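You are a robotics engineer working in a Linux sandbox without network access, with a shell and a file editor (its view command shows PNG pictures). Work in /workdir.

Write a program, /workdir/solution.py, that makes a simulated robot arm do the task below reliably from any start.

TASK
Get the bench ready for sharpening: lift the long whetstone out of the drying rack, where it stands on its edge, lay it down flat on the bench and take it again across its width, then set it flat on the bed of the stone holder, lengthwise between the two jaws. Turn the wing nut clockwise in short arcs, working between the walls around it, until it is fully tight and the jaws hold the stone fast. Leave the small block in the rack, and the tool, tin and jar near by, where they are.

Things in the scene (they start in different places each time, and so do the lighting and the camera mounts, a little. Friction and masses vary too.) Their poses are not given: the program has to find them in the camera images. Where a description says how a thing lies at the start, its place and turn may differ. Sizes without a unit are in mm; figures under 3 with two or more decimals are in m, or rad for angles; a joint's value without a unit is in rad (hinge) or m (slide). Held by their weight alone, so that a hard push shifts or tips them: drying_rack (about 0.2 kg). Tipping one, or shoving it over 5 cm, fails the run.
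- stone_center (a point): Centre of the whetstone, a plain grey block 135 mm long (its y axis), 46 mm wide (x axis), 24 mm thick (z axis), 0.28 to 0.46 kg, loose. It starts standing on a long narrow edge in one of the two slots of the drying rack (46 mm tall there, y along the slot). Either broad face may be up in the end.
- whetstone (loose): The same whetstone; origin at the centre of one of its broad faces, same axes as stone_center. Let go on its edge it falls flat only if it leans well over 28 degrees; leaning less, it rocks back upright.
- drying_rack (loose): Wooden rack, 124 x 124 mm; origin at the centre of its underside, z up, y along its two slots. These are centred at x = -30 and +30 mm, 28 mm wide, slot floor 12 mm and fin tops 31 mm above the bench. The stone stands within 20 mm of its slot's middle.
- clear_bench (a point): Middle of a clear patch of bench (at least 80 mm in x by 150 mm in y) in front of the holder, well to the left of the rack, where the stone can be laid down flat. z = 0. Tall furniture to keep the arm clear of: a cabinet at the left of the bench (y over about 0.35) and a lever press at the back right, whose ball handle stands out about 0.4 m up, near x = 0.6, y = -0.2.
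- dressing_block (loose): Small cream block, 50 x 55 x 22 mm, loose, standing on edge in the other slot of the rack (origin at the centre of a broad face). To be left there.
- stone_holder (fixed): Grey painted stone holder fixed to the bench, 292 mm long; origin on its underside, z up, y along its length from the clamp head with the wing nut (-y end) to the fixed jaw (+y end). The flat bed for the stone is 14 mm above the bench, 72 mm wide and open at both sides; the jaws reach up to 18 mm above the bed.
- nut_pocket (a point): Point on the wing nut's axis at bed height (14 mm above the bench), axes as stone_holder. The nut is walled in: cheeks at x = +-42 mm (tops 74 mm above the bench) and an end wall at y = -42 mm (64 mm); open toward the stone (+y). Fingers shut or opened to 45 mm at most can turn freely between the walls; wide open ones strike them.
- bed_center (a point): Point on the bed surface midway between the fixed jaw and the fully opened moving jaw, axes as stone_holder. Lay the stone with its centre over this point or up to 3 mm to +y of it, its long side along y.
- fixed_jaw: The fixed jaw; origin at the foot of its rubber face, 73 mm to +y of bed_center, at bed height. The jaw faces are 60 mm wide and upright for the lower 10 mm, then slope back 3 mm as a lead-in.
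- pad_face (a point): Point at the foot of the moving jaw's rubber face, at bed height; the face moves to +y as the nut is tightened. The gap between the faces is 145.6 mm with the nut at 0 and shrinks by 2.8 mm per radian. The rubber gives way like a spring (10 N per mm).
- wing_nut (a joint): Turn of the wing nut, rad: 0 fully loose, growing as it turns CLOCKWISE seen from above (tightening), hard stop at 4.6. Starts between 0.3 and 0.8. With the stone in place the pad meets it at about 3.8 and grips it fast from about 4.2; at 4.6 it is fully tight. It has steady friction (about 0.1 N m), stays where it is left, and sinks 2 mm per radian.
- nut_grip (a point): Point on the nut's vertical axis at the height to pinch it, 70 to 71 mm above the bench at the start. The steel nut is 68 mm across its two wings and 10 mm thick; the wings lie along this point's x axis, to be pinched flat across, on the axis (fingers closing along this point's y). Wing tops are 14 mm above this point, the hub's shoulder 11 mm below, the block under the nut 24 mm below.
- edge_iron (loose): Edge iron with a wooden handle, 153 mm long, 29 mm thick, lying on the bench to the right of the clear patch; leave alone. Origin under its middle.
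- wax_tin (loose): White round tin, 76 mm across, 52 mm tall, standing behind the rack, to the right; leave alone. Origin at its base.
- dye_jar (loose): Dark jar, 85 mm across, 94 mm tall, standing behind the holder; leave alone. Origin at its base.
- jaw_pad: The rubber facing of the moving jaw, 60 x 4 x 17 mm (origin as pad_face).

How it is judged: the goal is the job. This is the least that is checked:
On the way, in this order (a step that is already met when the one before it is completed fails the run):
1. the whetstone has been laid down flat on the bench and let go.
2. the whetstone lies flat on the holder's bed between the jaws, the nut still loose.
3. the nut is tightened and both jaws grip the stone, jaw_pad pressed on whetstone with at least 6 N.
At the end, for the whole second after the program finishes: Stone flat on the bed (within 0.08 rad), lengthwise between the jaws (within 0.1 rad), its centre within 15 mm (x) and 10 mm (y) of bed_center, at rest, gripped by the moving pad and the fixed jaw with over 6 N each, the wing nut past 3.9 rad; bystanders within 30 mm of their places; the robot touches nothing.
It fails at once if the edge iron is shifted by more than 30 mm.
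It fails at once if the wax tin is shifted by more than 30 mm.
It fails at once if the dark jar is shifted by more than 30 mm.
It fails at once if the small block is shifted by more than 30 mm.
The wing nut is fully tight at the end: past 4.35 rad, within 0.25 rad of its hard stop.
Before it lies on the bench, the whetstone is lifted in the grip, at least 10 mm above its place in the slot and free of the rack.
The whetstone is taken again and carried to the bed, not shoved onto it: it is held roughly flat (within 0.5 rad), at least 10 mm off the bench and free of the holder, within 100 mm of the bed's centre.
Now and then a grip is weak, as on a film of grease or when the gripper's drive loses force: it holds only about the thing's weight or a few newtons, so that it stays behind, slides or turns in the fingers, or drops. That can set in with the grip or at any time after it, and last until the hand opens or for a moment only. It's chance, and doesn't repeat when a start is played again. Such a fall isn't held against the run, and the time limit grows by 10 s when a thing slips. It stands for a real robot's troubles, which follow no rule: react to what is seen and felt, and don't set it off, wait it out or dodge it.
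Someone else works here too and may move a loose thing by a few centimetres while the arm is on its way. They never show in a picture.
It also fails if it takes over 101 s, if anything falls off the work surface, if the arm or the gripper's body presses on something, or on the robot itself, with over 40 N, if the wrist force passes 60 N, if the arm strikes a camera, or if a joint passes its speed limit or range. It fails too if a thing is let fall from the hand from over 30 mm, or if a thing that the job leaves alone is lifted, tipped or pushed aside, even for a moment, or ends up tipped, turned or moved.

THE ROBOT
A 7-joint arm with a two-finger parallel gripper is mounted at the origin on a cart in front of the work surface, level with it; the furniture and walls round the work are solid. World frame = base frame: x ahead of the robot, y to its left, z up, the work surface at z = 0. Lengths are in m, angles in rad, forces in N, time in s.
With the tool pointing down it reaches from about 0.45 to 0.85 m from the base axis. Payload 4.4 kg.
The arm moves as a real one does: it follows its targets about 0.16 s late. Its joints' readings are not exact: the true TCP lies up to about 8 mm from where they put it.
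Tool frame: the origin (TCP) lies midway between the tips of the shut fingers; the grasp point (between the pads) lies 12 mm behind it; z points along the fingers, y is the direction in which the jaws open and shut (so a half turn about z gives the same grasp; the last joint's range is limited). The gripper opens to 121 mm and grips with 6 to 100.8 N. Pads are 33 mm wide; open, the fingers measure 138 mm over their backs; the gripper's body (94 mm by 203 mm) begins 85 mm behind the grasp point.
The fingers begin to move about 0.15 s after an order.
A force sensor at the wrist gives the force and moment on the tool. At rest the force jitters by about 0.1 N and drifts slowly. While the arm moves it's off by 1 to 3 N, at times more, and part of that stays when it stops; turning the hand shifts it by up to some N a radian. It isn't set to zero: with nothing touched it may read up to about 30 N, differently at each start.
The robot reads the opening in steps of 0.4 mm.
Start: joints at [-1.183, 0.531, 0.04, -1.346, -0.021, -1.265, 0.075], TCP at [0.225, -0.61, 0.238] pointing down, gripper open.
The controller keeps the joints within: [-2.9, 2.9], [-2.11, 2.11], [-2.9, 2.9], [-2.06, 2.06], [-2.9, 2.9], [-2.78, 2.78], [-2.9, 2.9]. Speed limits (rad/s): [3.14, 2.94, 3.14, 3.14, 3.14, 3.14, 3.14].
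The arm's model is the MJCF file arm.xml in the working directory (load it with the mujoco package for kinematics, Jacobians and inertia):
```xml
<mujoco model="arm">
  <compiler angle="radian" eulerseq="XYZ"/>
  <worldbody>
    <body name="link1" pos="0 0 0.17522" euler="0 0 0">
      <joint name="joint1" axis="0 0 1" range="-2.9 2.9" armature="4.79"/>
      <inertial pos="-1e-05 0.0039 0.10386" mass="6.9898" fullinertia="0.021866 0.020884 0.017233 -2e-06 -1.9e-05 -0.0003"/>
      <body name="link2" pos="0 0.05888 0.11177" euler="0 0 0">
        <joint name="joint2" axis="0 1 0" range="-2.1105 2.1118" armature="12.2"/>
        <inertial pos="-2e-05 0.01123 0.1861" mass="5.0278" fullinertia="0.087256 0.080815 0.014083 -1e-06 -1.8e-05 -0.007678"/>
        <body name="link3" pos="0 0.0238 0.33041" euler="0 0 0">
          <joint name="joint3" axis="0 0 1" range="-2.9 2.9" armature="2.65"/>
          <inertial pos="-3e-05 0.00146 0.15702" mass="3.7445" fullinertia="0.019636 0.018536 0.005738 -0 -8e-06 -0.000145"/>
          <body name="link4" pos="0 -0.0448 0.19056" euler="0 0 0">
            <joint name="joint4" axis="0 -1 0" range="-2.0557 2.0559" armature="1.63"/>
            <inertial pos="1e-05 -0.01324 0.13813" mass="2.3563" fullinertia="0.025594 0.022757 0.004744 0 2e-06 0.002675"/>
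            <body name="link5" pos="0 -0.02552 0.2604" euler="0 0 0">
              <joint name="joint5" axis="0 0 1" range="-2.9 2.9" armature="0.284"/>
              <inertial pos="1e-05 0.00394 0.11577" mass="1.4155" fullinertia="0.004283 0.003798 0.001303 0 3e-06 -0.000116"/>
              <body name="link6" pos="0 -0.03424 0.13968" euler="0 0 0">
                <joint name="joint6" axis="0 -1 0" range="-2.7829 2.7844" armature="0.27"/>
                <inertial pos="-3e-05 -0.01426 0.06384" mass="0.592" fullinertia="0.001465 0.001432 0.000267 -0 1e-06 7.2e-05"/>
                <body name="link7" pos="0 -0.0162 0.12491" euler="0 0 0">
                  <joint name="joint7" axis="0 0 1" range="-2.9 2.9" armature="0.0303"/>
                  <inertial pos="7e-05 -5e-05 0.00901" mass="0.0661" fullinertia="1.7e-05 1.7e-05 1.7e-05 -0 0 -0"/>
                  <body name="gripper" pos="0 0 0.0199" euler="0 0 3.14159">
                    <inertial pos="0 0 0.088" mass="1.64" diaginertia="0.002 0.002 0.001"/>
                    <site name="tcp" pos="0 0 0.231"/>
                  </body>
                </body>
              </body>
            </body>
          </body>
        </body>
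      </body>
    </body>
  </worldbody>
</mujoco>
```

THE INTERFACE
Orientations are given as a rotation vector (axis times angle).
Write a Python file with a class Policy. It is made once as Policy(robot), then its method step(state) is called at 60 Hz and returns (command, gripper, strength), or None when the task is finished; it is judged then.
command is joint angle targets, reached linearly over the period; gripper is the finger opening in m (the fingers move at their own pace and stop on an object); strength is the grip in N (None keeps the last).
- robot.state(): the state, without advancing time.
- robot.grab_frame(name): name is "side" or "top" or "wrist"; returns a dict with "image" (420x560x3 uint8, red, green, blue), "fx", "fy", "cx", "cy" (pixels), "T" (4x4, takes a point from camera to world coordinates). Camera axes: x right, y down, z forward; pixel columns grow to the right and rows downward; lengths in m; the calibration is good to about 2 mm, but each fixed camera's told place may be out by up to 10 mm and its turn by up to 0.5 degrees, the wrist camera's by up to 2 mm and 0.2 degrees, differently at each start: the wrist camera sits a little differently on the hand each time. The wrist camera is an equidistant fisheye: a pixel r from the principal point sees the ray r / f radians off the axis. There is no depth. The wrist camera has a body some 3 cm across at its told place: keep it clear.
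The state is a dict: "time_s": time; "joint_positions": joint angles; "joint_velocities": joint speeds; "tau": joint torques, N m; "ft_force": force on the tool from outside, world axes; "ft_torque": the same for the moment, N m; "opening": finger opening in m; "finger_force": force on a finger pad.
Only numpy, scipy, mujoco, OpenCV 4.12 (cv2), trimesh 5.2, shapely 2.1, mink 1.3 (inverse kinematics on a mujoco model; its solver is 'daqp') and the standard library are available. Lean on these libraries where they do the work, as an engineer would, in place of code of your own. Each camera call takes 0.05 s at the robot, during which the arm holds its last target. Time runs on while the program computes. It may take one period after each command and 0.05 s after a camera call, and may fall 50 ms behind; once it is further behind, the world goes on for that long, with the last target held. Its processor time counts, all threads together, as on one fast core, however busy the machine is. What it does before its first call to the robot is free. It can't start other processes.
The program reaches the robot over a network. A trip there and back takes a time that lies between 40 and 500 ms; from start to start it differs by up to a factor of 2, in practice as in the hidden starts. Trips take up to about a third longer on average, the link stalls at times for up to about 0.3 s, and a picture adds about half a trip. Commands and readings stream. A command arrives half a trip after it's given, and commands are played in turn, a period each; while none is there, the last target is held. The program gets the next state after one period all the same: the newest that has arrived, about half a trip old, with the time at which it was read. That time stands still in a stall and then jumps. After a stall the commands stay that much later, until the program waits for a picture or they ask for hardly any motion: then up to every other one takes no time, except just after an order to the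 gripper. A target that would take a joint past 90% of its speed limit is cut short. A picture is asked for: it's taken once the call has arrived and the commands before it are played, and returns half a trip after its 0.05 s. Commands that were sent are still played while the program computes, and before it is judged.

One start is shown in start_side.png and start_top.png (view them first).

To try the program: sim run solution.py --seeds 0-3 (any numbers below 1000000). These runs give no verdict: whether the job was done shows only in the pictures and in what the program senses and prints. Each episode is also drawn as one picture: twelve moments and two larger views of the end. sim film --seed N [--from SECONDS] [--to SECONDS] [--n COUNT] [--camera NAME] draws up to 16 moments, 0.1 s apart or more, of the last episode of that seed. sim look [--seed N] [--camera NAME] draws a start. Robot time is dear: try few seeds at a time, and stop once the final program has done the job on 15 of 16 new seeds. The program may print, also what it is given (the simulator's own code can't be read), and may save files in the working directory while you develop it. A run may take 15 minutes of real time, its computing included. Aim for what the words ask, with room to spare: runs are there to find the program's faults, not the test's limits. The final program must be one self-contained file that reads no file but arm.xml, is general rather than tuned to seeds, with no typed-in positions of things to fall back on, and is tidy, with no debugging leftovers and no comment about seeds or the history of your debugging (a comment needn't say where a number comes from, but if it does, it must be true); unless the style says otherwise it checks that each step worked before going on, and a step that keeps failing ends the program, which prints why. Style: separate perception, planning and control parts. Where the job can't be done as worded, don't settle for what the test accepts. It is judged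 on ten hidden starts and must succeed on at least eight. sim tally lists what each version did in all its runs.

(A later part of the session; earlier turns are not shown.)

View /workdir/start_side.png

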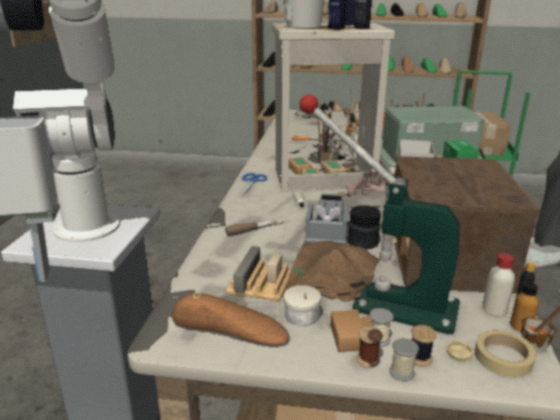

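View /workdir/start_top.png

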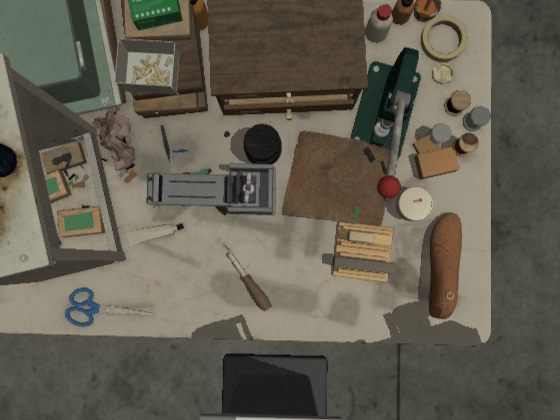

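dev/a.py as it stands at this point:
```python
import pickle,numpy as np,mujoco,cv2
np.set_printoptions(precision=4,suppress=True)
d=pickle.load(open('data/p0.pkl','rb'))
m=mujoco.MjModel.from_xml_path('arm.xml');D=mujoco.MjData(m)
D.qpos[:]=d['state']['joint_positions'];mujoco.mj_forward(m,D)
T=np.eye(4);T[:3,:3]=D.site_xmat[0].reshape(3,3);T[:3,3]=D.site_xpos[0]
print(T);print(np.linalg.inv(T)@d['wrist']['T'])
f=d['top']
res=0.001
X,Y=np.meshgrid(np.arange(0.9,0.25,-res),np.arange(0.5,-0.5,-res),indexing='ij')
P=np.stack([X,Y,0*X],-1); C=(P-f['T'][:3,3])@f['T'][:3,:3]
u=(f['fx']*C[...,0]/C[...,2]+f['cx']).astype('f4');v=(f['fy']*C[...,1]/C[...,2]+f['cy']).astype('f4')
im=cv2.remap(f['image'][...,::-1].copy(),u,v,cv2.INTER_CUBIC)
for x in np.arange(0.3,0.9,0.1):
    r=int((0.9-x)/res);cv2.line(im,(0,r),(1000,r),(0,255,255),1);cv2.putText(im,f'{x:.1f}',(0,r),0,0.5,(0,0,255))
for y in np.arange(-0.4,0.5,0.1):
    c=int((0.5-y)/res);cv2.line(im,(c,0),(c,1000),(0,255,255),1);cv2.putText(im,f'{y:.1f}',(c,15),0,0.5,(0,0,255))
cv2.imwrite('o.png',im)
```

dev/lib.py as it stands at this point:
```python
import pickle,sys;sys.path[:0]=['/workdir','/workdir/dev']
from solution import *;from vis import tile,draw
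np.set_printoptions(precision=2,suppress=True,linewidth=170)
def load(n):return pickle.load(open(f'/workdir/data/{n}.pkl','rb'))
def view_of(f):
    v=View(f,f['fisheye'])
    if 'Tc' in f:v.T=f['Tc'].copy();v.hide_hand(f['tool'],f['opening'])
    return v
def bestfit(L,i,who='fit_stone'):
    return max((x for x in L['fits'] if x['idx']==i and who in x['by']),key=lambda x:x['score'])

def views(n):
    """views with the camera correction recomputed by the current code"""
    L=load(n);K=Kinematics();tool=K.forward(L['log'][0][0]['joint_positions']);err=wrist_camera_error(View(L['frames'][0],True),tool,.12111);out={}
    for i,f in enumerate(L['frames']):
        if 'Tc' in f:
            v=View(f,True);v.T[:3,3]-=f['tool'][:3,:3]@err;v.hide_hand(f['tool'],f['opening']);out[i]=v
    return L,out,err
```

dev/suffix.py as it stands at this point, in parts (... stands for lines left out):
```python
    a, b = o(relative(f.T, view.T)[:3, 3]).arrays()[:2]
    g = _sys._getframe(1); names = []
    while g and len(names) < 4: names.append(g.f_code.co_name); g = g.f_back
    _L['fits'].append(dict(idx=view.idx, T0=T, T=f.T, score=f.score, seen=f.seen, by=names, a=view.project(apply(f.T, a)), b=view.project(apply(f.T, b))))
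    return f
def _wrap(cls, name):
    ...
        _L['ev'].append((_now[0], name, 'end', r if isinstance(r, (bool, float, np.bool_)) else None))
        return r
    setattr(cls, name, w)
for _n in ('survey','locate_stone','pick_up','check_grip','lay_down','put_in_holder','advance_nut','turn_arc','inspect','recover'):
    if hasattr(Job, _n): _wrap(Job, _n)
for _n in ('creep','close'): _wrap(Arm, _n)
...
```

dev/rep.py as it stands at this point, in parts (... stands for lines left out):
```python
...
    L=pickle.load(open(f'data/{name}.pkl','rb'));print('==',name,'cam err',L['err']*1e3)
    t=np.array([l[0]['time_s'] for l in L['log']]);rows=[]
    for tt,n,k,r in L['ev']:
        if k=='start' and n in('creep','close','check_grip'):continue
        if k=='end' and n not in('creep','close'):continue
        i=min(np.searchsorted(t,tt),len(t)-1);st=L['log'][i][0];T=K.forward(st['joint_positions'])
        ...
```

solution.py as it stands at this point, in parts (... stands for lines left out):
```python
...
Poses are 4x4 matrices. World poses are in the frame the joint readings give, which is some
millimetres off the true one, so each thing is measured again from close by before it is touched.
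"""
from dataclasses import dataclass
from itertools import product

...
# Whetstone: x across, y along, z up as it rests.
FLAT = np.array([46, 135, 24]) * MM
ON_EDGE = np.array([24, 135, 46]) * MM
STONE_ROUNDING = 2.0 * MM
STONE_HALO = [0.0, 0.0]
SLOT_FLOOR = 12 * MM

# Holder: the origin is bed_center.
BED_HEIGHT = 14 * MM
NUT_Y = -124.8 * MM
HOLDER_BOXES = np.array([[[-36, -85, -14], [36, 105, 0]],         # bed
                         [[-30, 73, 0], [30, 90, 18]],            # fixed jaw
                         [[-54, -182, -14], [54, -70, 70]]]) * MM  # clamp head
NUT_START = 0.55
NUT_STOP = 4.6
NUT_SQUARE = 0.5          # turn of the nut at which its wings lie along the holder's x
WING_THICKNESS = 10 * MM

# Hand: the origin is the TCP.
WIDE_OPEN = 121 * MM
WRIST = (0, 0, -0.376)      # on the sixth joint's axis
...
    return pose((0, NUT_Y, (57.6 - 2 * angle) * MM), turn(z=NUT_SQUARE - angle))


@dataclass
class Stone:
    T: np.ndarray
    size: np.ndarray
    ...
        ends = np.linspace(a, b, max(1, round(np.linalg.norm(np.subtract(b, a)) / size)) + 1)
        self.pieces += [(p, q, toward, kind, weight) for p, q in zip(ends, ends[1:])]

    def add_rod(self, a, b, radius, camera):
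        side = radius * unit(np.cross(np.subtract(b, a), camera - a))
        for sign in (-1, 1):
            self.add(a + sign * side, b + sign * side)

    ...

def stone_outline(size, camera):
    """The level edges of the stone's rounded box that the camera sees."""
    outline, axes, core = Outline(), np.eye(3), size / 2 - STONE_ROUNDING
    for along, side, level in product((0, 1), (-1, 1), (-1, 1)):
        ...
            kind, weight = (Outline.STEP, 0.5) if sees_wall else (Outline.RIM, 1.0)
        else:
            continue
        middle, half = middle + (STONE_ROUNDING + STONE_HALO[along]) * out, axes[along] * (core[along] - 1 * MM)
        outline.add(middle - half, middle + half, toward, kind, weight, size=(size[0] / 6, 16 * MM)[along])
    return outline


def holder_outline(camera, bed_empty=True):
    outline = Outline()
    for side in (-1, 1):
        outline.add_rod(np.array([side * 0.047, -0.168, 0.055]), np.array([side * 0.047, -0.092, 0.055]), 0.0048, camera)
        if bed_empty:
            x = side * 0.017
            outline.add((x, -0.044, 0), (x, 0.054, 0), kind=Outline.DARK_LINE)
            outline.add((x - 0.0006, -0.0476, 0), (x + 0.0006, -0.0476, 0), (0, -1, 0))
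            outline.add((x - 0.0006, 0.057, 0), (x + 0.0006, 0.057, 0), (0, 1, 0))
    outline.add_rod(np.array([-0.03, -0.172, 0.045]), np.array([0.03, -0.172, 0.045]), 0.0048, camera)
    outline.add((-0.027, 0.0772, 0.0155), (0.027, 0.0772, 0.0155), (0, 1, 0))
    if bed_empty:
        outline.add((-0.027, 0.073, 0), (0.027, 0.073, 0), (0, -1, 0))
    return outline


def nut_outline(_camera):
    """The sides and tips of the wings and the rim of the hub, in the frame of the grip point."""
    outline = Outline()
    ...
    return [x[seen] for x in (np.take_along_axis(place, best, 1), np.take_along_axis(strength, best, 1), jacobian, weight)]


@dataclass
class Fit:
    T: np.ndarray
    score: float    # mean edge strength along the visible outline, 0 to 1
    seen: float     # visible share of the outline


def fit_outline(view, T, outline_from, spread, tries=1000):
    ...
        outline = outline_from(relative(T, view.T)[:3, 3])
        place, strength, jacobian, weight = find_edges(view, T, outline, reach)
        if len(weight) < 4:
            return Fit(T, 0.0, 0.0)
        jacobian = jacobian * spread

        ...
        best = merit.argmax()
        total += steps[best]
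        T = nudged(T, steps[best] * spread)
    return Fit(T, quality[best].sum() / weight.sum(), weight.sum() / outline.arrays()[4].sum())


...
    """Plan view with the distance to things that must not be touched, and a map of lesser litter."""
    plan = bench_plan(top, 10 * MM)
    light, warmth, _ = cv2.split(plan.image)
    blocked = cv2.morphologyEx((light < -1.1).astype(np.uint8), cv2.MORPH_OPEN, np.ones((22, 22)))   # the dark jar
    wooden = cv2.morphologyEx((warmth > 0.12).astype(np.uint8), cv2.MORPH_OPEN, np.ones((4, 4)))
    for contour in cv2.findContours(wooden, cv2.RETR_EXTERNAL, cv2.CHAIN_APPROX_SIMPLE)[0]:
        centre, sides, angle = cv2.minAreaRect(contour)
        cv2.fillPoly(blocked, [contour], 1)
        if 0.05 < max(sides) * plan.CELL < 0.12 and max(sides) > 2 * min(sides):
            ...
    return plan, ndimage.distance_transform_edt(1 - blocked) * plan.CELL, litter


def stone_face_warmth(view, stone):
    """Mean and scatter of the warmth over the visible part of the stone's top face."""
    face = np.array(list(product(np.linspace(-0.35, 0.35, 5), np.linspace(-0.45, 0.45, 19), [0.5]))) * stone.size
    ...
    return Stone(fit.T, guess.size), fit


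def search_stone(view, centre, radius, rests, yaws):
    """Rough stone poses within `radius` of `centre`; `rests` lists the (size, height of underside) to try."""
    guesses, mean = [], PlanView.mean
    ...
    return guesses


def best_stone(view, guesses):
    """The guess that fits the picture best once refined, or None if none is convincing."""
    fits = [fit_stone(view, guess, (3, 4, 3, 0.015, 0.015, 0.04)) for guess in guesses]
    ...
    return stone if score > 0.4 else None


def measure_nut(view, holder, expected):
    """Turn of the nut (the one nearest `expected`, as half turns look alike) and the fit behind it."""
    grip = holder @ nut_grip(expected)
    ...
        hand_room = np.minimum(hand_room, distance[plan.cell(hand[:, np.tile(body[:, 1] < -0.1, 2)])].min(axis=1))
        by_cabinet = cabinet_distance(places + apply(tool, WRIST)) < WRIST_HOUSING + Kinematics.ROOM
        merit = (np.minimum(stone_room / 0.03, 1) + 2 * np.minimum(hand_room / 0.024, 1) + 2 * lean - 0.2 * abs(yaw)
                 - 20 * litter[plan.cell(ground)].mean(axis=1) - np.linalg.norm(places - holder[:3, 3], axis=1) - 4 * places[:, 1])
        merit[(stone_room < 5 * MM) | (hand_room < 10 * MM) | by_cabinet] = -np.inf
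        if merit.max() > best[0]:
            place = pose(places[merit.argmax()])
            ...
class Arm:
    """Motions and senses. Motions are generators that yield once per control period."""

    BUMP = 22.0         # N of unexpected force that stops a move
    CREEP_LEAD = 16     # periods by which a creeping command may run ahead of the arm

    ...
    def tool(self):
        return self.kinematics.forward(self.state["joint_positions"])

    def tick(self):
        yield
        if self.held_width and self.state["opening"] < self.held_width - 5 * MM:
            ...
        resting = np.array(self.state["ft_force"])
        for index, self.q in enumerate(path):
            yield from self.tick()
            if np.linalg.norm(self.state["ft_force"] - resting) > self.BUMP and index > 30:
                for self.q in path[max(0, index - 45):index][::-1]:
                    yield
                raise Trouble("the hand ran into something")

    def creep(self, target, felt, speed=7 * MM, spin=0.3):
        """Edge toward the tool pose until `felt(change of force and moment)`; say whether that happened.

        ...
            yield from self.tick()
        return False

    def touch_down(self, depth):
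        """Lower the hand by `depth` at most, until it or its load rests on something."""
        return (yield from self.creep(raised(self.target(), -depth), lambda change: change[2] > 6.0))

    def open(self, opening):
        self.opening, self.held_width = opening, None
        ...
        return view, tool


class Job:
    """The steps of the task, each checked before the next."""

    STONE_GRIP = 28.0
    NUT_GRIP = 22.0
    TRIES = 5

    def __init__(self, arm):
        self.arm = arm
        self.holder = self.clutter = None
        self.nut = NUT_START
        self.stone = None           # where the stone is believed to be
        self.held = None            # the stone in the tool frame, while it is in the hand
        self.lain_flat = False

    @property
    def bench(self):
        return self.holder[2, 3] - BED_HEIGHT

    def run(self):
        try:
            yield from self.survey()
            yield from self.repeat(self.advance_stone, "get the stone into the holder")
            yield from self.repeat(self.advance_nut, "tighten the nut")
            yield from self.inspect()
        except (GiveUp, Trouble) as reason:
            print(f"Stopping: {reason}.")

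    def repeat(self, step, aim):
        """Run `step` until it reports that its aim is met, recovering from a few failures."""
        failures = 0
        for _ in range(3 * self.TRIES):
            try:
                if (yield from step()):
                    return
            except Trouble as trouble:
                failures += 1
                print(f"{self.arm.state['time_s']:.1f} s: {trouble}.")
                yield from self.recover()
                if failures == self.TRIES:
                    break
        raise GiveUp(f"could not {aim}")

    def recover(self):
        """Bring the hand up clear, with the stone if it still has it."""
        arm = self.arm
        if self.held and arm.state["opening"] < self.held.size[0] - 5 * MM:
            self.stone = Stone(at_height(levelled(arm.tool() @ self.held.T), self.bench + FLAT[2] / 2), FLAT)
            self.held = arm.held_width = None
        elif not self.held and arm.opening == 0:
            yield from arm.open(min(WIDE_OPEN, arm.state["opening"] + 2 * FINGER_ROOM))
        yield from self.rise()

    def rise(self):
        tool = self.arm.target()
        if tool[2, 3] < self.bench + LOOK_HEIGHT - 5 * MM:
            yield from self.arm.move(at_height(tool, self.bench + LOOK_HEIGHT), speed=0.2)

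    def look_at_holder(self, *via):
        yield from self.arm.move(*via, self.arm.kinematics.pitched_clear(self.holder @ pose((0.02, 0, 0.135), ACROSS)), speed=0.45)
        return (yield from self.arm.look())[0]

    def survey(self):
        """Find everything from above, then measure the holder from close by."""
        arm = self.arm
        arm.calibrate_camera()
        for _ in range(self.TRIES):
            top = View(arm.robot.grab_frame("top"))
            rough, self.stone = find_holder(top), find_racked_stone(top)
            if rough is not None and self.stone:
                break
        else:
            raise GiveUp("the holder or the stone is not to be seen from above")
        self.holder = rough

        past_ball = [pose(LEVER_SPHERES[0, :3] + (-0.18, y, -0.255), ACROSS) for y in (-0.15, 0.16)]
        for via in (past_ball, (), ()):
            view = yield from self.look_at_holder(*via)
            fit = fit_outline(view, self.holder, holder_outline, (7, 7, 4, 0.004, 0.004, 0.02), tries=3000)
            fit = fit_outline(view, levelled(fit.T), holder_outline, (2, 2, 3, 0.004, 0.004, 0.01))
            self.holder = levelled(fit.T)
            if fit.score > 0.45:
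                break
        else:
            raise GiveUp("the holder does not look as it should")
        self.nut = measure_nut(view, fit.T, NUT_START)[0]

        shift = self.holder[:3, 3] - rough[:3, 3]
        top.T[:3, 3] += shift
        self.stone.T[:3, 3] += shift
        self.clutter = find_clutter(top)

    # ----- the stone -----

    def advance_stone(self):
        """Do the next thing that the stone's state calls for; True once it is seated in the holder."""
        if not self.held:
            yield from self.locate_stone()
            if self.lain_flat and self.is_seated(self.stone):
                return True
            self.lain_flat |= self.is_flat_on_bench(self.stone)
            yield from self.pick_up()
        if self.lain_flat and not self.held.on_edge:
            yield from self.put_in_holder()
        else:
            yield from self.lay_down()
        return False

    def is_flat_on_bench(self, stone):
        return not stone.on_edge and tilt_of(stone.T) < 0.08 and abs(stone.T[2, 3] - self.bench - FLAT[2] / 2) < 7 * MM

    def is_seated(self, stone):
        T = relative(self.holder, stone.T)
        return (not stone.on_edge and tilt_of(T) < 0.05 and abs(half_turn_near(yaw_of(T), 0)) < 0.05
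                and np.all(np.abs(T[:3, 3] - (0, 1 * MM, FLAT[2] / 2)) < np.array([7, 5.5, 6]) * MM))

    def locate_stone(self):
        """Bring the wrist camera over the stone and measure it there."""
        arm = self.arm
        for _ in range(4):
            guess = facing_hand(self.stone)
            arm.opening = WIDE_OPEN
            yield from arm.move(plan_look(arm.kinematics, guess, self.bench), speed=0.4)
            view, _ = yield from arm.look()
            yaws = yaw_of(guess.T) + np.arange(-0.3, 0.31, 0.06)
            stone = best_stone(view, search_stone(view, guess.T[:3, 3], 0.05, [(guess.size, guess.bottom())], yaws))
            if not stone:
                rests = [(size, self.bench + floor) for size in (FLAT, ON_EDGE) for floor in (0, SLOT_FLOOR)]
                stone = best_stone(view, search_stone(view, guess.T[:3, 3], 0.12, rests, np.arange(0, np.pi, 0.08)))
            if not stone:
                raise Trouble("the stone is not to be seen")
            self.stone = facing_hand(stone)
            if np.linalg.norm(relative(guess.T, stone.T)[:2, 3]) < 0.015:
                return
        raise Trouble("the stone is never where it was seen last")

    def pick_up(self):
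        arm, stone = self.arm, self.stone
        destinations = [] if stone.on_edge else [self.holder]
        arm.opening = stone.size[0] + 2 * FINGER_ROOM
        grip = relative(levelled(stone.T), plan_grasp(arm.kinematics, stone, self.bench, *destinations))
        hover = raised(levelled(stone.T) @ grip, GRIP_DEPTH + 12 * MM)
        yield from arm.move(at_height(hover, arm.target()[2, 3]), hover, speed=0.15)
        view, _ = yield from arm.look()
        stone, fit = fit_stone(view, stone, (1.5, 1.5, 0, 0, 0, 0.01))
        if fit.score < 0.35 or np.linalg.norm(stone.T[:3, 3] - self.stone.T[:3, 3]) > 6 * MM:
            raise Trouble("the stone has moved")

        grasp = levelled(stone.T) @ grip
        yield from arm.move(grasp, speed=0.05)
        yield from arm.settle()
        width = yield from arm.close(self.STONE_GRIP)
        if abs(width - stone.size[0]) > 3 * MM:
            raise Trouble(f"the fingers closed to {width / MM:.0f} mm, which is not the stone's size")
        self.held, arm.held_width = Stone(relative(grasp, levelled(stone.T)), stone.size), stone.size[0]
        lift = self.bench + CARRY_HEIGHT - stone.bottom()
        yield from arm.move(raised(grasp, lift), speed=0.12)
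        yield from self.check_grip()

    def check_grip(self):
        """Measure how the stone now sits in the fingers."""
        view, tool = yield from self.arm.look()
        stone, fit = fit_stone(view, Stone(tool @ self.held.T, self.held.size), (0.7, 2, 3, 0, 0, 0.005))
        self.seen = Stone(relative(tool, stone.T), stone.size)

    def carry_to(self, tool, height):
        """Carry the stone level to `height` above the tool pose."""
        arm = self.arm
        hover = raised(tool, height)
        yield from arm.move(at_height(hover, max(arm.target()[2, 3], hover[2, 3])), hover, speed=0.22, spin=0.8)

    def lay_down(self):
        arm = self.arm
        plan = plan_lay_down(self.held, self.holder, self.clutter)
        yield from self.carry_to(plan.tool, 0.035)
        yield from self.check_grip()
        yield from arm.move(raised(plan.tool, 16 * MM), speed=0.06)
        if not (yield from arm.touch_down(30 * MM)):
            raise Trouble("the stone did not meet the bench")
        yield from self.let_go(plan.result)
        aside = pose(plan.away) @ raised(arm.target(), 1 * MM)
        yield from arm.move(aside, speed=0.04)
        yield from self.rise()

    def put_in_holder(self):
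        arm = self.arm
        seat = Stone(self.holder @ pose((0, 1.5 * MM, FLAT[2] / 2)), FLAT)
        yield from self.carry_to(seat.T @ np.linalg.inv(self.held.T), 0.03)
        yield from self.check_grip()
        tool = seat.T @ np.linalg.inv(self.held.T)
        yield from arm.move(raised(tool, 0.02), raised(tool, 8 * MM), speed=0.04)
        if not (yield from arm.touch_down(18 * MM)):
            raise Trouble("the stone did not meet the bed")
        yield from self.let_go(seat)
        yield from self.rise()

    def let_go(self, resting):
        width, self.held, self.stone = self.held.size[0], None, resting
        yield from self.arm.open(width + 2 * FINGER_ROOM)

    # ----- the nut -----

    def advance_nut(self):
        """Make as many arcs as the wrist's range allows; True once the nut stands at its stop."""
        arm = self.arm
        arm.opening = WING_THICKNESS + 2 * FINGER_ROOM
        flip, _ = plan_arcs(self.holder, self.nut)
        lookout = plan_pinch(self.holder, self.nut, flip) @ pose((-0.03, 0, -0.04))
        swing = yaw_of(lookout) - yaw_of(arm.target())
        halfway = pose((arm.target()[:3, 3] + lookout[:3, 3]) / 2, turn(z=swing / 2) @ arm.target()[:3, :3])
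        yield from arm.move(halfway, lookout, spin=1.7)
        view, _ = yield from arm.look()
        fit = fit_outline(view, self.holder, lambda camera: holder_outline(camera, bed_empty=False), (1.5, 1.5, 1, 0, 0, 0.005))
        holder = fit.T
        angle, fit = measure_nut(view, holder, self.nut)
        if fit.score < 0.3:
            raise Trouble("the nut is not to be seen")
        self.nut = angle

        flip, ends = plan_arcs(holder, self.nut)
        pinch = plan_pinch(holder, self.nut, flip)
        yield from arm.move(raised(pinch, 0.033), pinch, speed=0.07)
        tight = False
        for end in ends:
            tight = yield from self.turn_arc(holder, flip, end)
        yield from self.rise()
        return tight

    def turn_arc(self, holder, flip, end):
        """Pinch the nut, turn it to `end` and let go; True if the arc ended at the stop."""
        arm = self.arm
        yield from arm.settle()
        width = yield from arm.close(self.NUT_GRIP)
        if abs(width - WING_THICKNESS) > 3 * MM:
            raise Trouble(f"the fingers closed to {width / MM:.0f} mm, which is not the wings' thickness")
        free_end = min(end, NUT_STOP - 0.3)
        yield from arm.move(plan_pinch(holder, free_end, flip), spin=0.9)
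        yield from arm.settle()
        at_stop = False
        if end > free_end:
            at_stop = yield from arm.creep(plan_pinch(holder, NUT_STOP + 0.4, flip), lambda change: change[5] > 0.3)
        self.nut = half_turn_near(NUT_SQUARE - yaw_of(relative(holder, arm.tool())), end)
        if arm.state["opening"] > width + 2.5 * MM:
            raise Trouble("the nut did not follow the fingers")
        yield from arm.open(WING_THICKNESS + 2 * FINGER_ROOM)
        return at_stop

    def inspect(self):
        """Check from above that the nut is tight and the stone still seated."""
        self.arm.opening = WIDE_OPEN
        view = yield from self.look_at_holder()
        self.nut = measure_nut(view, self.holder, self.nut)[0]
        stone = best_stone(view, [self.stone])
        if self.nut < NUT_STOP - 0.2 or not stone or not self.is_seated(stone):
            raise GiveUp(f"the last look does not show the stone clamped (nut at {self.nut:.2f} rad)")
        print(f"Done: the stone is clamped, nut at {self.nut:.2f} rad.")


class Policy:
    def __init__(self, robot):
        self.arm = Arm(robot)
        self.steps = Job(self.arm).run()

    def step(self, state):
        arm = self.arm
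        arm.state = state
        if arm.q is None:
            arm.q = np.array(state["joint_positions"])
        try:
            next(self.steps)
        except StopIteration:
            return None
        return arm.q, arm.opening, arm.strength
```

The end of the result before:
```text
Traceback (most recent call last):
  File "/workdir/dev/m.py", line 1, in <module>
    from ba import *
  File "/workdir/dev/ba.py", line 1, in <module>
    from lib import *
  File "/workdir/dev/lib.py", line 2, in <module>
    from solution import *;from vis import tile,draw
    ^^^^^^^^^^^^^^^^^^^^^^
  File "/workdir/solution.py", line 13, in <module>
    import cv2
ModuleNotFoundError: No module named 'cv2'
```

```bash
cd /workdir; python dev/m.py
```

```text
s1_1 [-0.67 -1.66  0.17]
s3_0 [ 0.13 -0.33 -0.4 ]
s14_0 [-0.66  0.08 -0.  ]
s20_0 [ 0.07 -0.15 -0.18]
{'gx': np.float64(16.98), 'g0': np.float64(-48.59), 'g1': np.float64(57.88), 'rx': np.float64(47.9), 'rz': np.float64(55.98), 'rr': np.float64(4.63), 'ey': np.float64(-174.3), 'ez': np.float64(43.63), 'jy': np.float64(77.48), 'jz': np.float64(16.7)} rms 0.24983660921721598
[645.48 220.45  12.53] [645.46 220.44  12.91] [-2.42  0.67 74.56] 0.83
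[639.68 138.17  12.28] [639.69 138.17  12.6 ] [ -3.27   0.8  -95.54] 0.83
[650.45 231.69  12.34] [650.45 231.65  12.6 ] [-1.19  0.   30.94] 0.8
[642.84 136.36  12.5 ] [642.83 136.23  13.18] [  -0.23   -0.15 -122.66] 0.77
[644.5  220.69  11.61] [644.54 220.71  11.31] [ 0.74  1.35 76.41] 0.8
[644.75 220.62  11.54] [644.82 220.57  11.11] [ 7.06  3.74 77.05] 0.8
[643.24 220.54  11.79] [643.15 220.72  11.46] [ 0.01  0.64 74.92] 0.81
[643.73 221.12  11.04] [643.89 221.18  10.47] [ 1.69  3.51 80.59] 0.81
[0, 0]
   s1_1  -0.1(0.79)  -1.9(0.55)  -0.5(0.61)  -0.6(0.70)
   s3_0  -0.3(0.68)   0.1(0.75)  -1.2(0.67)  -1.0(0.67)
   s14_0  -0.5(0.77)  -0.6(0.71)  -0.9(0.62)  -0.3(0.61)  -2.2(0.73)
   s20_0  -0.9(0.73)  -2.1(0.56)  -2.2(0.77)  -0.1(0.74)
[0, 0.0003]
   s1_1   0.6(0.71)  -2.1(0.56)  -1.1(0.59)  -2.2(0.71)
   s3_0  -0.7(0.71)  -0.8(0.75)  -1.8(0.69)  -1.7(0.70)
   s14_0  -0.7(0.74)  -0.8(0.70)  -3.4(0.61)  -2.6(0.69)  -3.0(0.73)
   s20_0  -1.4(0.71)   1.0(0.53)  -2.6(0.72)  -2.4(0.69)
[-0.0004, 0.0003]
   s1_1   1.5(0.63)  -6.1(0.62)  -0.2(0.56)  -1.2(0.70)
   s3_0   0.8(0.71)   0.2(0.74)  -0.5(0.66)  -0.4(0.68)
   s14_0   0.7(0.71)   0.4(0.70)  -2.7(0.57)  -2.3(0.69)  -1.8(0.71)
   s20_0   0.0(0.68)   1.2(0.53)  -1.3(0.72)  -0.6(0.72)
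```

```bash
cd /workdir; python - <<'E'
s=open('solution.py').read()
s=s.replace("STONE_HALO = [0.0, 0.0]\n","").replace("(STONE_ROUNDING + STONE_HALO[along])","STONE_ROUNDING")
s=s.replace("NUT_Y = -124.8 * MM","NUT_Y = -126.1 * MM").replace("[[-54, -182, -14], [54, -70, 70]]","[[-54, -184, -14], [54, -70, 70]]")
s=s.replace("SLOT_FLOOR = 12 * MM\n","SLOT_FLOOR = 12 * MM\nFIN_TOP = 31 * MM\n")
a=s.index("def holder_outline");b=s.index("def nut_outline")
s=s[:a]+'''def holder_outline(camera, bed_empty=True):
    """The rails on the walls, the fixed jaw's rubber and the two grooves in the bed."""
    outline = Outline()
    for side in (-1, 1):
        outline.add_rod((side * 0.0479, -0.168, 0.056), (side * 0.0479, -0.092, 0.056), 0.0046, camera)
    outline.add_rod((-0.03, -0.1743, 0.0436), (0.03, -0.1743, 0.0436), 0.0046, camera)
    outline.add((-0.027, 0.0775, 0.0167), (0.027, 0.0775, 0.0167), (0, 1, 0))
    if bed_empty:
        outline.add((-0.027, 0.073, 0), (0.027, 0.073, 0), (0, -1, 0))
        for x in (-0.017, 0.017):
            outline.add((x, -0.044, 0), (x, 0.054, 0), kind=Outline.DARK_LINE)
            for y in (-0.0486, 0.0579):
                outline.add((x - 0.0006, y, 0), (x + 0.0006, y, 0), (0, np.sign(y), 0))
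    return outline


'''+s[b:]
s=s.replace('''    def add_rod(self, a, b, radius, camera):
''','''    def add_rod(self, a, b, radius, camera):
        """Add both contours of a round rod."""
''')
s=s.replace('''    seen: float     # visible share of the outline
''','''    ends: float     # the same for the edges that fix the thing along its y axis
    seen: float     # visible share of the outline
''').replace("return Fit(T, 0.0, 0.0)","return Fit(T, 0.0, 0.0, 0.0)")
s=s.replace('''    return Fit(T, quality[best].sum() / weight.sum(), weight.sum() / outline.arrays()[4].sum())''','''    along_y = jacobian[:, 1] ** 2 + 1e-9
    return Fit(T, quality[best].sum() / weight.sum(), quality[best] @ along_y / (weight @ along_y),
               weight.sum() / outline.arrays()[4].sum())''')
s=s.replace('''    blocked = cv2.morphologyEx((light < -1.1).astype(np.uint8), cv2.MORPH_OPEN, np.ones((22, 22)))   # the dark jar
    wooden = cv2.morphologyEx((warmth > 0.12).astype(np.uint8), cv2.MORPH_OPEN, np.ones((4, 4)))
    for contour in cv2.findContours(wooden, cv2.RETR_EXTERNAL, cv2.CHAIN_APPROX_SIMPLE)[0]:
''','''    blocked = np.zeros(light.shape, np.uint8)

    def blobs(mask, least_width):
        solid = cv2.morphologyEx(mask.astype(np.uint8), cv2.MORPH_OPEN, np.ones((round(least_width / plan.CELL),) * 2))
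        return cv2.findContours(solid, cv2.RETR_EXTERNAL, cv2.CHAIN_APPROX_SIMPLE)[0]

    for contour in blobs(light < -1.1, 44 * MM):
        if cv2.contourArea(contour) * plan.CELL ** 2 < 0.012:       # the dark jar, not a wide shadow
            cv2.fillPoly(blocked, [contour], 1)
    for contour in blobs(warmth > 0.12, 8 * MM):
''')
a=s.index("def stone_face_warmth");b=s.index("def search_stone")
s=s[:a]+'''def measure_holder(view, rough):
    """Fit the empty holder in a wrist picture, from a pose that may be 2 cm off."""
    fits = [fit_outline(view, rough @ pose((x, y, 0)), holder_outline, (5, 5, 3, 0.003, 0.003, 0.02), 600)
            for x, y in product((-0.014, 0, 0.014), repeat=2)]
    best = max(fits, key=lambda fit: fit.score)
    return fit_outline(view, levelled(best.T), holder_outline, (3, 3, 4, 0.003, 0.003, 0.01))


def fit_stone(view, guess, spread):
    fit = fit_outline(view, guess.T, lambda camera: stone_outline(guess.size, camera), spread)
    return Stone(fit.T, guess.size), fit


def has_plain_face(view, stone):
    """Whether the visible part of the stone's top face is of one colour throughout."""
    face = np.array(list(product(np.linspace(-0.35, 0.35, 5), np.linspace(-0.45, 0.45, 19), [0.5]))) * stone.size
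    colour, valid = view.sample(view.project(apply(stone.T, face))[None])
    return valid.any() and colour[valid][:, 1].std() < 0.045


'''+s[b:]
a=s.index("def best_stone");b=s.index("def measure_nut")
s=s[:a]+'''def best_stone(view, guesses, may_lean=False):
    """The guess that fits the picture best once refined, or None if none is convincing."""
    def ranked(guesses, spread):
        fits = [fit_stone(view, guess, spread) for guess in guesses]
        return sorted(((0.7 * fit.score + 0.3 * fit.ends, stone) for stone, fit in fits
                       if fit.seen > 0.5 and has_plain_face(view, stone)), key=lambda pair: -pair[0])

    found = ranked(guesses, (3, 4, 2.5, 0.01, 0.01, 0.04))
    if may_lean and found:
        leaning = ranked([Stone(nudged(stone.T, (0, 0, 0, pitch, roll, 0)), stone.size) for _, stone in found[:2]
                          for pitch, roll in product((-0.18, 0, 0.18), (-0.35, 0, 0.35))], (3, 4, 5, 0.07, 0.12, 0.04))
        if leaning and leaning[0][0] > found[0][0] + 0.1:
            found = leaning
    return found[0][1] if found and found[0][0] > 0.38 else None


'''+s[b:]
s=s.replace("- 4 * places[:, 1])","- 4 * places[:, 1]\n                 + 5 * np.minimum(places[:, 0], 0.44))")
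s=s.replace('''@dataclass
class LayDown''','''def plan_hover(grasp, stone, holder, rack):
    """Tool pose above the grasp, with the open fingers over the stone and whatever stands beside it."""
    reach = stone.size[0] / 2 + FINGER_ROOM + 5 * MM
    fingers = apply(relative(holder, grasp), list(product((-0.017, 0.017), (-reach, reach), [0])))
    tops = [stone.T[2, 3] + stone.size[2] / 2]
    tops += [holder[2, 3] + box[1, 2] for box in HOLDER_BOXES if box_distance(fingers[:, :2], box[:, :2]).min() < 12 * MM]
    if np.linalg.norm(grasp[:2, 3] - rack[:2]) < 0.12:
        tops.append(holder[2, 3] - BED_HEIGHT + SLOT_FLOOR + ON_EDGE[2] + 4 * MM)
    return at_height(grasp, max(tops) + 12 * MM)


@dataclass
class LayDown''')
a=s.index("    def tick(self):");b=s.index("    def wait(")
s=s[:a]+'''    def grip_lost(self):
        return self.held_width is not None and abs(self.state["opening"] - self.held_width) > 5 * MM

    def tick(self):
        yield
        if self.grip_lost():
            raise Trouble("the fingers lost their hold")

'''+s[b:]
s=s.replace(" > self.BUMP and index > 30:"," > self.BUMP:").replace("BUMP = 22.0","BUMP = 25.0").replace("speed=7 * MM, spin=0.3","speed=9 * MM, spin=0.3")
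s=s.replace('''    def touch_down(self, depth):
        """Lower the hand by `depth` at most, until it or its load rests on something."""
        return (yield from self.creep(raised(self.target(), -depth), lambda change: change[2] > 6.0))
''','''    def touch_down(self, target):
        """Lower the hand toward the tool pose; say whether it or its load came to rest on something."""
        return (yield from self.creep(target, lambda change: change[2] > 7.0))
''')
a=s.index("class Job:");b=s.index("class Policy")
s=s[:a]+'''class Job:
    """The steps of the task, each checked before the next."""

    STONE_GRIP = 26.0
    NUT_GRIP = 22.0
    TRIES = 6

    def __init__(self, arm):
        self.arm = arm
        self.holder = self.clutter = self.rack = None
        self.nut = NUT_START
        self.stone = None           # where the stone is believed to be
        self.held = None            # the stone in the tool frame, while it is in the hand
        self.astray = False         # the stone fell or was not as expected, so it may lie any way

    @property
    def bench(self):
        return self.holder[2, 3] - BED_HEIGHT

    def run(self):
        try:
            yield from self.survey()
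            yield from self.repeat(self.lay_stone_flat, "lay the stone flat on the bench")
            yield from self.repeat(self.seat_stone, "seat the stone between the jaws")
            yield from self.repeat(self.tighten_nut, "tighten the nut")
            print(f"Done: the stone is clamped, with the nut at {self.nut:.2f} rad.")
        except (GiveUp, Trouble) as reason:
            print(f"Stopping: {reason}.")

    def repeat(self, step, aim):
        """Run `step` until it finds its aim met, recovering from whatever goes wrong on the way."""
        last_trouble = "it never looked right afterwards"
        for _ in range(self.TRIES):
            try:
                if (yield from step()):
                    return
            except Trouble as trouble:
                last_trouble = trouble
                print(f"{self.arm.state['time_s']:.1f} s: {trouble}.")
                yield from self.recover()
        raise GiveUp(f"could not {aim} in {self.TRIES} tries ({last_trouble})")

    def recover(self):
        """Bring the hand up clear, with the stone if it still has it."""
        arm = self.arm
        if self.held and arm.grip_lost():
            self.stone = Stone(at_height(levelled(arm.tool() @ self.held.T), self.bench + FLAT[2] / 2), FLAT)
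            self.held, self.astray = None, True
        if not self.held and arm.opening == 0:
            yield from arm.open(arm.state["opening"] + FINGER_ROOM)
        for motion in (arm.settle, self.rise):
            with suppress(Trouble):     # if the stone drops now, the next try notices
                yield from motion()

    def rise(self):
        tool = self.arm.target()
        if tool[2, 3] < self.bench + LOOK_HEIGHT - 5 * MM:
            yield from self.arm.move(at_height(tool, self.bench + LOOK_HEIGHT), speed=0.2)

    def look_at_holder(self, *via):
        arm = self.arm
        yield from arm.move(*via, arm.kinematics.pitched_clear(self.holder @ pose((0.02, 0, 0.135), ACROSS)), speed=0.45)
        return (yield from arm.look())[0]

    def survey(self):
        """Find everything from above, then measure the holder from close by."""
        arm = self.arm
        arm.calibrate_camera()
        top = View(arm.robot.grab_frame("top"))
        rough, self.stone = find_holder(top), find_racked_stone(top)
        if rough is None or self.stone is None:
            raise GiveUp("the holder or the racked stone is not to be seen from above")

        self.holder = rough
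        past_lever = [pose(LEVER_SPHERES[0, :3] + (-0.18, y, -0.255), ACROSS) for y in (-0.15, 0.16)]
        for via in (past_lever, (), ()):
            view = yield from self.look_at_holder(*via)
            fit = measure_holder(view, self.holder)
            self.holder = levelled(fit.T)
            if min(fit.score, fit.ends) > 0.4:
                break
        else:
            raise GiveUp("the holder does not look as it should")

        top_error = self.holder[:3, 3] - rough[:3, 3]
        top.T[:3, 3] += top_error
        self.stone.T[:3, 3] += top_error
        self.rack, self.clutter = self.stone.T[:3, 3], find_clutter(top)

    # ----- the stone -----

    def lay_stone_flat(self):
        """True if the stone lies flat on the bench; otherwise take it and lay it there."""
        if not self.held:
            yield from self.locate_stone()
            if self.is_flat_on_bench(self.stone):
                return True
            yield from self.pick_up()
        yield from self.lay_down()
        return False

    def seat_stone(self):
        """True if the stone is seated in the holder; otherwise take it and put it there."""
        if not self.held:
            yield from self.locate_stone()
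            if self.is_seated(self.stone):
                return True
            lay_flat_first = self.stone.on_edge or tilt_of(self.stone.T) > 0.08
            yield from self.pick_up(self.holder)
            if not (lay_flat_first or self.held.on_edge):
                yield from self.put_in_holder()
                return False
        yield from self.lay_down()
        return False

    def is_flat_on_bench(self, stone):
        return not stone.on_edge and tilt_of(stone.T) < 0.08 and abs(stone.T[2, 3] - self.bench - FLAT[2] / 2) < 7 * MM

    def is_seated(self, stone):
        T = relative(self.holder, stone.T)
        return (not stone.on_edge and tilt_of(T) < 0.06 and abs(half_turn_near(yaw_of(T), 0)) < 0.05
                and np.all(np.abs(T[:3, 3] - (0, 1.5 * MM, FLAT[2] / 2)) < np.array([6, 6.5, 7]) * MM))

    def locate_stone(self):
        """Bring the wrist camera over the stone and measure it there."""
        arm = self.arm
        for _ in range(4):
            guess = facing_hand(self.stone)
            arm.opening = WIDE_OPEN
            yield from arm.move(plan_look(arm.kinematics, guess, self.bench), speed=0.4)
            view, _ = yield from arm.look()
            stone = None
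            if not self.astray:
                yaws = yaw_of(guess.T) + np.arange(-0.42, 0.43, 0.06)
                stone = best_stone(view, search_stone(view, guess.T[:3, 3], 0.065, [(guess.size, guess.bottom())], yaws))
            if not stone:
                self.astray = True
                rests = [(size, self.bench + floor) for size, floor in RESTS]
                guesses = search_stone(view, guess.T[:3, 3], 0.09, rests, np.arange(0, np.pi, 0.09))
                stone = best_stone(view, guesses, may_lean=True)
            if not stone:
                raise Trouble("the stone is not to be seen")
            self.stone = facing_hand(stone)
            offset = relative(levelled(guess.T), self.stone.T)
            if np.linalg.norm(offset[:2, 3]) < 0.016 and abs(yaw_of(offset)) < 0.3 and stone.on_edge == guess.on_edge:
                return
        raise Trouble("the stone is never where it was seen last")

    def pick_up(self, *destinations):
        """Take the stone across its middle and lift it clear."""
        arm, stone = self.arm, self.stone
        grasp = plan_grasp(arm.kinematics, stone, self.bench, *destinations)
        hover = plan_hover(grasp, stone, self.holder, self.rack)
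        arm.opening = stone.size[0] + 2 * FINGER_ROOM
        yield from arm.move(at_height(hover, arm.target()[2, 3]), hover, speed=0.15)

        view, _ = yield from arm.look()
        stone, fit = fit_stone(view, stone, (2, 2, 0, 0, 0, 0.015))
        if fit.score < 0.25 or fit.ends < 0.2 or np.linalg.norm(stone.T[:3, 3] - self.stone.T[:3, 3]) > 5 * MM:
            raise Trouble("the stone is not where it was a moment ago")
        grasp = levelled(stone.T) @ relative(levelled(self.stone.T), grasp)
        if self.astray:
            yield from arm.touch_down(grasp)
            if arm.target()[2, 3] - grasp[2, 3] > GRIP_DEPTH - 7 * MM:
                raise Trouble("something keeps the fingers from getting round the stone")
            grasp = raised(arm.target(), 1 * MM)
        yield from arm.move(grasp, speed=0.05)
        yield from arm.settle()

        width = yield from arm.close(self.STONE_GRIP)
        size = min((FLAT, ON_EDGE), key=lambda size: abs(size[0] - width))
        if abs(width - size[0]) > 3 * MM:
            self.astray = True
            raise Trouble(f"the fingers closed to {width / MM:.0f} mm, which is not the stone's size")
        self.held, arm.held_width, self.astray = Stone(relative(grasp, levelled(stone.T)), size), width, False
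        yield from arm.move(raised(grasp, self.bench + CARRY_HEIGHT - stone.bottom()), speed=0.15)

    def carry_to(self, tool, height):
        """Carry the stone at its present height to above the tool pose, then down to `height` over it."""
        hover = raised(tool, height)
        yield from self.arm.move(at_height(hover, max(self.arm.target()[2, 3], hover[2, 3])), hover, speed=0.22, spin=0.8)

    def set_down(self, tool, resting):
        """Feel the way down from as high as the stone can have slid in the fingers, and let go."""
        arm = self.arm
        yield from arm.move(raised(tool, GRIP_DEPTH - 2 * MM), speed=0.05)
        if not (yield from arm.touch_down(raised(tool, -10 * MM))):
            raise Trouble("the stone met nothing where it should come to rest")
        width, self.held, self.stone = self.held.size[0], None, resting
        yield from arm.open(width + 2 * FINGER_ROOM)

    def lay_down(self):
        """Lay the held stone on the bench. One held on edge follows the lower finger down as it draws away."""
        plan = plan_lay_down(self.held, self.holder, self.clutter)
        yield from self.carry_to(plan.tool, 0.035)
        yield from self.set_down(plan.tool, plan.result)
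        yield from self.arm.move(pose(plan.away) @ raised(self.arm.target(), 1 * MM), speed=0.04)
        yield from self.rise()

    def put_in_holder(self):
        seat = Stone(self.holder @ pose((0, 1.5 * MM, FLAT[2] / 2)), FLAT)
        yield from self.carry_to(seat.T @ np.linalg.inv(self.held.T), 0.035)
        view, tool = yield from self.arm.look()
        expected = tool @ self.held.T
        stone, fit = fit_stone(view, Stone(expected, FLAT), (0.7, 2.5, 3, 0.05, 0, 0.005))
        shift = relative(expected, stone.T)[1, 3]
        if fit.ends < 0.2 or abs(shift) > 8 * MM:
            raise Trouble("the stone has turned or shifted in the fingers")
        if abs(shift) > 2.5 * MM:
            self.held.T = self.held.T @ pose((0, shift, 0))
        yield from self.set_down(seat.T @ np.linalg.inv(self.held.T), seat)
        yield from self.rise()

    # ----- the nut -----

    def tighten_nut(self):
        """Make as many arcs as the wrist's range allows; True once the nut is felt and seen to be tight."""
        arm = self.arm
        arm.opening = WING_THICKNESS + 2 * FINGER_ROOM
        flip, _ = plan_arcs(self.holder, self.nut)
        start, lookout = arm.target(), plan_pinch(self.holder, self.nut, flip) @ pose((-0.03, 0, -0.043))
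        halfway = pose((start[:3, 3] + lookout[:3, 3]) / 2, turn(z=(yaw_of(lookout) - yaw_of(start)) / 2) @ start[:3, :3])
        yield from arm.move(halfway, lookout, spin=1.7)
        view, _ = yield from arm.look()
        holder = fit_outline(view, self.holder, lambda camera: holder_outline(camera, bed_empty=False), (1, 1, 0, 0, 0, 0)).T
        angle, fit = measure_nut(view, holder, self.nut)
        if fit.score < 0.25:
            raise Trouble("the nut is not to be seen")
        self.nut = angle

        new_flip, ends = plan_arcs(holder, self.nut)
        if new_flip != flip:
            return False
        pinch = plan_pinch(holder, self.nut, flip)
        yield from arm.move(raised(pinch, 0.035), pinch, speed=0.07)
        at_stop = False
        for end in ends:
            holder = yield from self.pinch_nut(holder)
            at_stop = yield from self.turn_nut(holder, flip, end)
        yield from self.rise()
        return at_stop and (yield from self.is_clamped())

    def pinch_nut(self, holder):
        """Pinch the wings. They pull the hand onto the nut's axis; return the holder's pose corrected by that."""
        arm = self.arm
        yield from arm.settle()
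        before = arm.tool()
        width = yield from arm.close(self.NUT_GRIP)
        if abs(width - WING_THICKNESS) > 3 * MM:
            raise Trouble(f"the fingers closed to {width / MM:.0f} mm, which is not the wings' thickness")
        arm.held_width = width
        return pose(before[:3, 1] * relative(before, arm.tool())[1, 3]) @ holder

    def turn_nut(self, holder, flip, end):
        """Turn the pinched nut to `end` and let go; True if the arc ended against the stop."""
        arm = self.arm
        free_end = max(self.nut, min(end, NUT_STOP - 0.25))
        yield from arm.move(plan_pinch(holder, free_end, flip), spin=0.9)
        yield from arm.settle()
        at_stop = False
        if end > NUT_STOP - 0.25:
            at_stop = yield from arm.creep(plan_pinch(holder, NUT_STOP + 0.2, flip), lambda change: change[5] > 0.3)
        if arm.state["opening"] > arm.held_width + 3 * MM:
            raise Trouble("the nut did not follow the fingers")
        self.nut = half_turn_near(NUT_SQUARE - yaw_of(relative(holder, arm.tool())), end)
        yield from arm.open(WING_THICKNESS + 2 * FINGER_ROOM)
        return at_stop

    def is_clamped(self):
        """Check from above that the stone is still seated and the nut at its stop."""
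        self.arm.opening = WIDE_OPEN
        view = yield from self.look_at_holder()
        stone = best_stone(view, [Stone(self.stone.T @ pose((0, 2 * MM, 0)), FLAT)])
        if not (stone and self.is_seated(stone)):
            raise GiveUp("the nut is tight, but the stone does not look seated between the jaws")
        self.nut = measure_nut(view, self.holder, self.nut)[0]
        return self.nut > NUT_STOP - 0.12


'''+s[b:]
s=s.replace("from dataclasses import","from contextlib import suppress\nfrom dataclasses import")
s=s.replace("# Hand: the origin","# Ways the stone can rest: its size that way up, and the height of its underside above the bench.\nRESTS = [(FLAT, 0), (FLAT, BED_HEIGHT), (FLAT, FIN_TOP), (ON_EDGE, 0), (ON_EDGE, SLOT_FLOOR)]\n\n# Hand: the origin")
open('solution.py','w').write(s)
s=open('dev/suffix.py').read()
s=s.replace("'advance_nut','turn_arc','inspect'","'tighten_nut','is_clamped'").replace("score=f.score,","score=f.score, ends=f.ends,")
open('dev/suffix.py','w').write(s)
s=open('dev/rep.py').read()
s=s.replace("""f"   [{i}] {key} {x['by'][1:3] if key=='stone' else ''} sc {x['score']:.2f} seen {x['seen']:.2f} pos {x['T'][:3,3]*1e3} yaw {yaw_of(x['T']):.3f} d {d[:3,3]*1e3} mrad {Rotation.from_matrix(d[:3,:3]).as_rotvec()*1e3}\"""","""f"  [{i}] {key[:8]} {x['score']:.2f} {x.get('ends',0):.2f} {x['T'][:3,3]*1e3} {yaw_of(x['T']):.3f} t{tilt_of(x['T']):.2f} d {d[:3,3]*1e3}\"""")
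s=s.replace("""+(f" dF""","""*(k=='end')+n*(k!='end')+(f" dF""")
s=s.replace("if k=='start' and n in('creep','close','check_grip')","if k=='start' and n in('creep','close','pick_up','locate_stone','survey')")
open('dev/rep.py','w').write(s)
E
cat > dev/n.py <<'E'
from lib import *
import time
for n in('s1_1','s3_0','s14_0','s20_0'):
    L,v,err=views(n);top=View(L['frames'][1]);t=time.time();f=measure_holder(v[2],find_holder(top)@pose((.012,-.017,0)));H=levelled(f.T);print(n,H[:3,3]*1e3,round(f.score,2),round(f.ends,2),round(time.time()-t,2))
    for i in v:
        if any(x['idx']==i and 'measure_nut' in x['by'] for x in L['fits']):
            a0=NUT_SQUARE-yaw_of(relative(H,bestfit(L,i,'measure_nut')['T']));a0=a0 if i==2 or 'advance_nut' in str([x['by'] for x in L['fits'] if x['idx']==i]) else 4.6
            h=fit_outline(v[i],H,lambda c:holder_outline(c,False),(1,1,0,0,0,0));a,f=measure_nut(v[i],h.T,a0);print('   nut',i,round(a,2),round(f.score,2),relative(H,h.T)[:2,3]*1e3,relative(H,f.T)[:2,3]*1e3)
        if any(x['idx']==i and 'locate_stone' in x['by'] for x in L['fits']) and i<18:
            T=bestfit(L,i)['T'];t=time.time();b=H[2,3]-.014
            s=best_stone(v[i],search_stone(v[i],T[:3,3]+[.02,.02,0],.09,[(z,b+f) for z,f in RESTS],np.arange(0,np.pi,.09)),True)
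            print('   wide',i,s and (s.on_edge,s.T[:3,3]*1e3,round(tilt_of(s.T),2)),round(time.time()-t,2))
E
python dev/n.py
```

```text
s1_1 [645.47 220.4   12.92] 0.82 0.85 0.48
   nut 2 0.8 0.5 [0.03 0.04] [   0.17 -125.95]
   wide 3 (np.True_, array([463.6 , -71.5 ,  32.52]), np.float64(0.0)) 0.88
   wide 4 (np.True_, array([460.96, -70.1 ,  41.11]), np.float64(0.08)) 0.86
   wide 8 (np.False_, array([390.71, 220.92,  13.57]), np.float64(0.01)) 0.93
   wide 12 (np.False_, array([645.49, 221.75,  23.19]), np.float64(0.03)) 0.94
   nut 13 0.81 0.63 [-0.77  1.16] [  -0.82 -125.75]
   nut 14 2.34 0.59 [-0.78 -0.81] [  -0.73 -126.97]
   nut 15 4.58 0.61 [-0.08  0.01] [   0.34 -125.61]
s3_0 [638.38 124.58  13.62] 0.6 0.22 0.51
   nut 2 2.07 0.31 [0.03 0.22] [  -0.61 -126.11]
   wide 3 (np.True_, array([ 562.55, -187.05,   32.84]), np.float64(0.0)) 0.86
   wide 7 (np.False_, array([400.44, 200.49,   9.84]), np.float64(0.01)) 0.9
   wide 11 (np.False_, array([640.05, 137.16,  23.22]), np.float64(0.0)) 0.93
   wide 15 (np.False_, array([639.52, 137.59,  23.3 ]), np.float64(0.0)) 0.88
s14_0 [650.45 231.64  12.6 ] 0.8 0.83 0.48
   nut 2 0.36 0.54 [-0.01 -0.01] [  -0.18 -125.54]
   wide 3 (np.True_, array([515.75, -64.41,  32.13]), np.float64(0.0)) 0.9
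   wide 7 (np.False_, array([430.51, 230.65,   9.04]), np.float64(0.0)) 0.96
   wide 11 (np.False_, array([650.11, 230.78,  22.85]), np.float64(0.03)) 0.91
   wide 15 (np.False_, array([650.04, 231.64,  22.37]), np.float64(0.0)) 1.06
   wide 17 (np.False_, array([649.26, 232.2 ,  19.5 ]), np.float64(0.0)) 1.03
s20_0 [640.13 114.44  12.36] 0.54 0.24 0.59
   nut 2 0.65 0.4 [-0.03  0.43] [   0.06 -126.26]
   wide 3 (np.True_, array([ 553.59, -134.94,   31.94]), np.float64(0.0)) 0.97
   wide 7 (np.False_, array([401.45, 177.84,  29.15]), np.float64(0.01)) 0.87
   wide 11 (np.False_, array([642.66, 135.22,  22.09]), np.float64(0.0)) 0.87
   nut 12 -0.47 0.4 [-1.5  -0.07] [  -0.91 -127.24]
   nut 13 1.73 0.36 [-0.87 -0.27] [  -0.95 -126.78]
   nut 14 3.61 0.42 [0.04 0.58] [  -0.2  -125.89]
```

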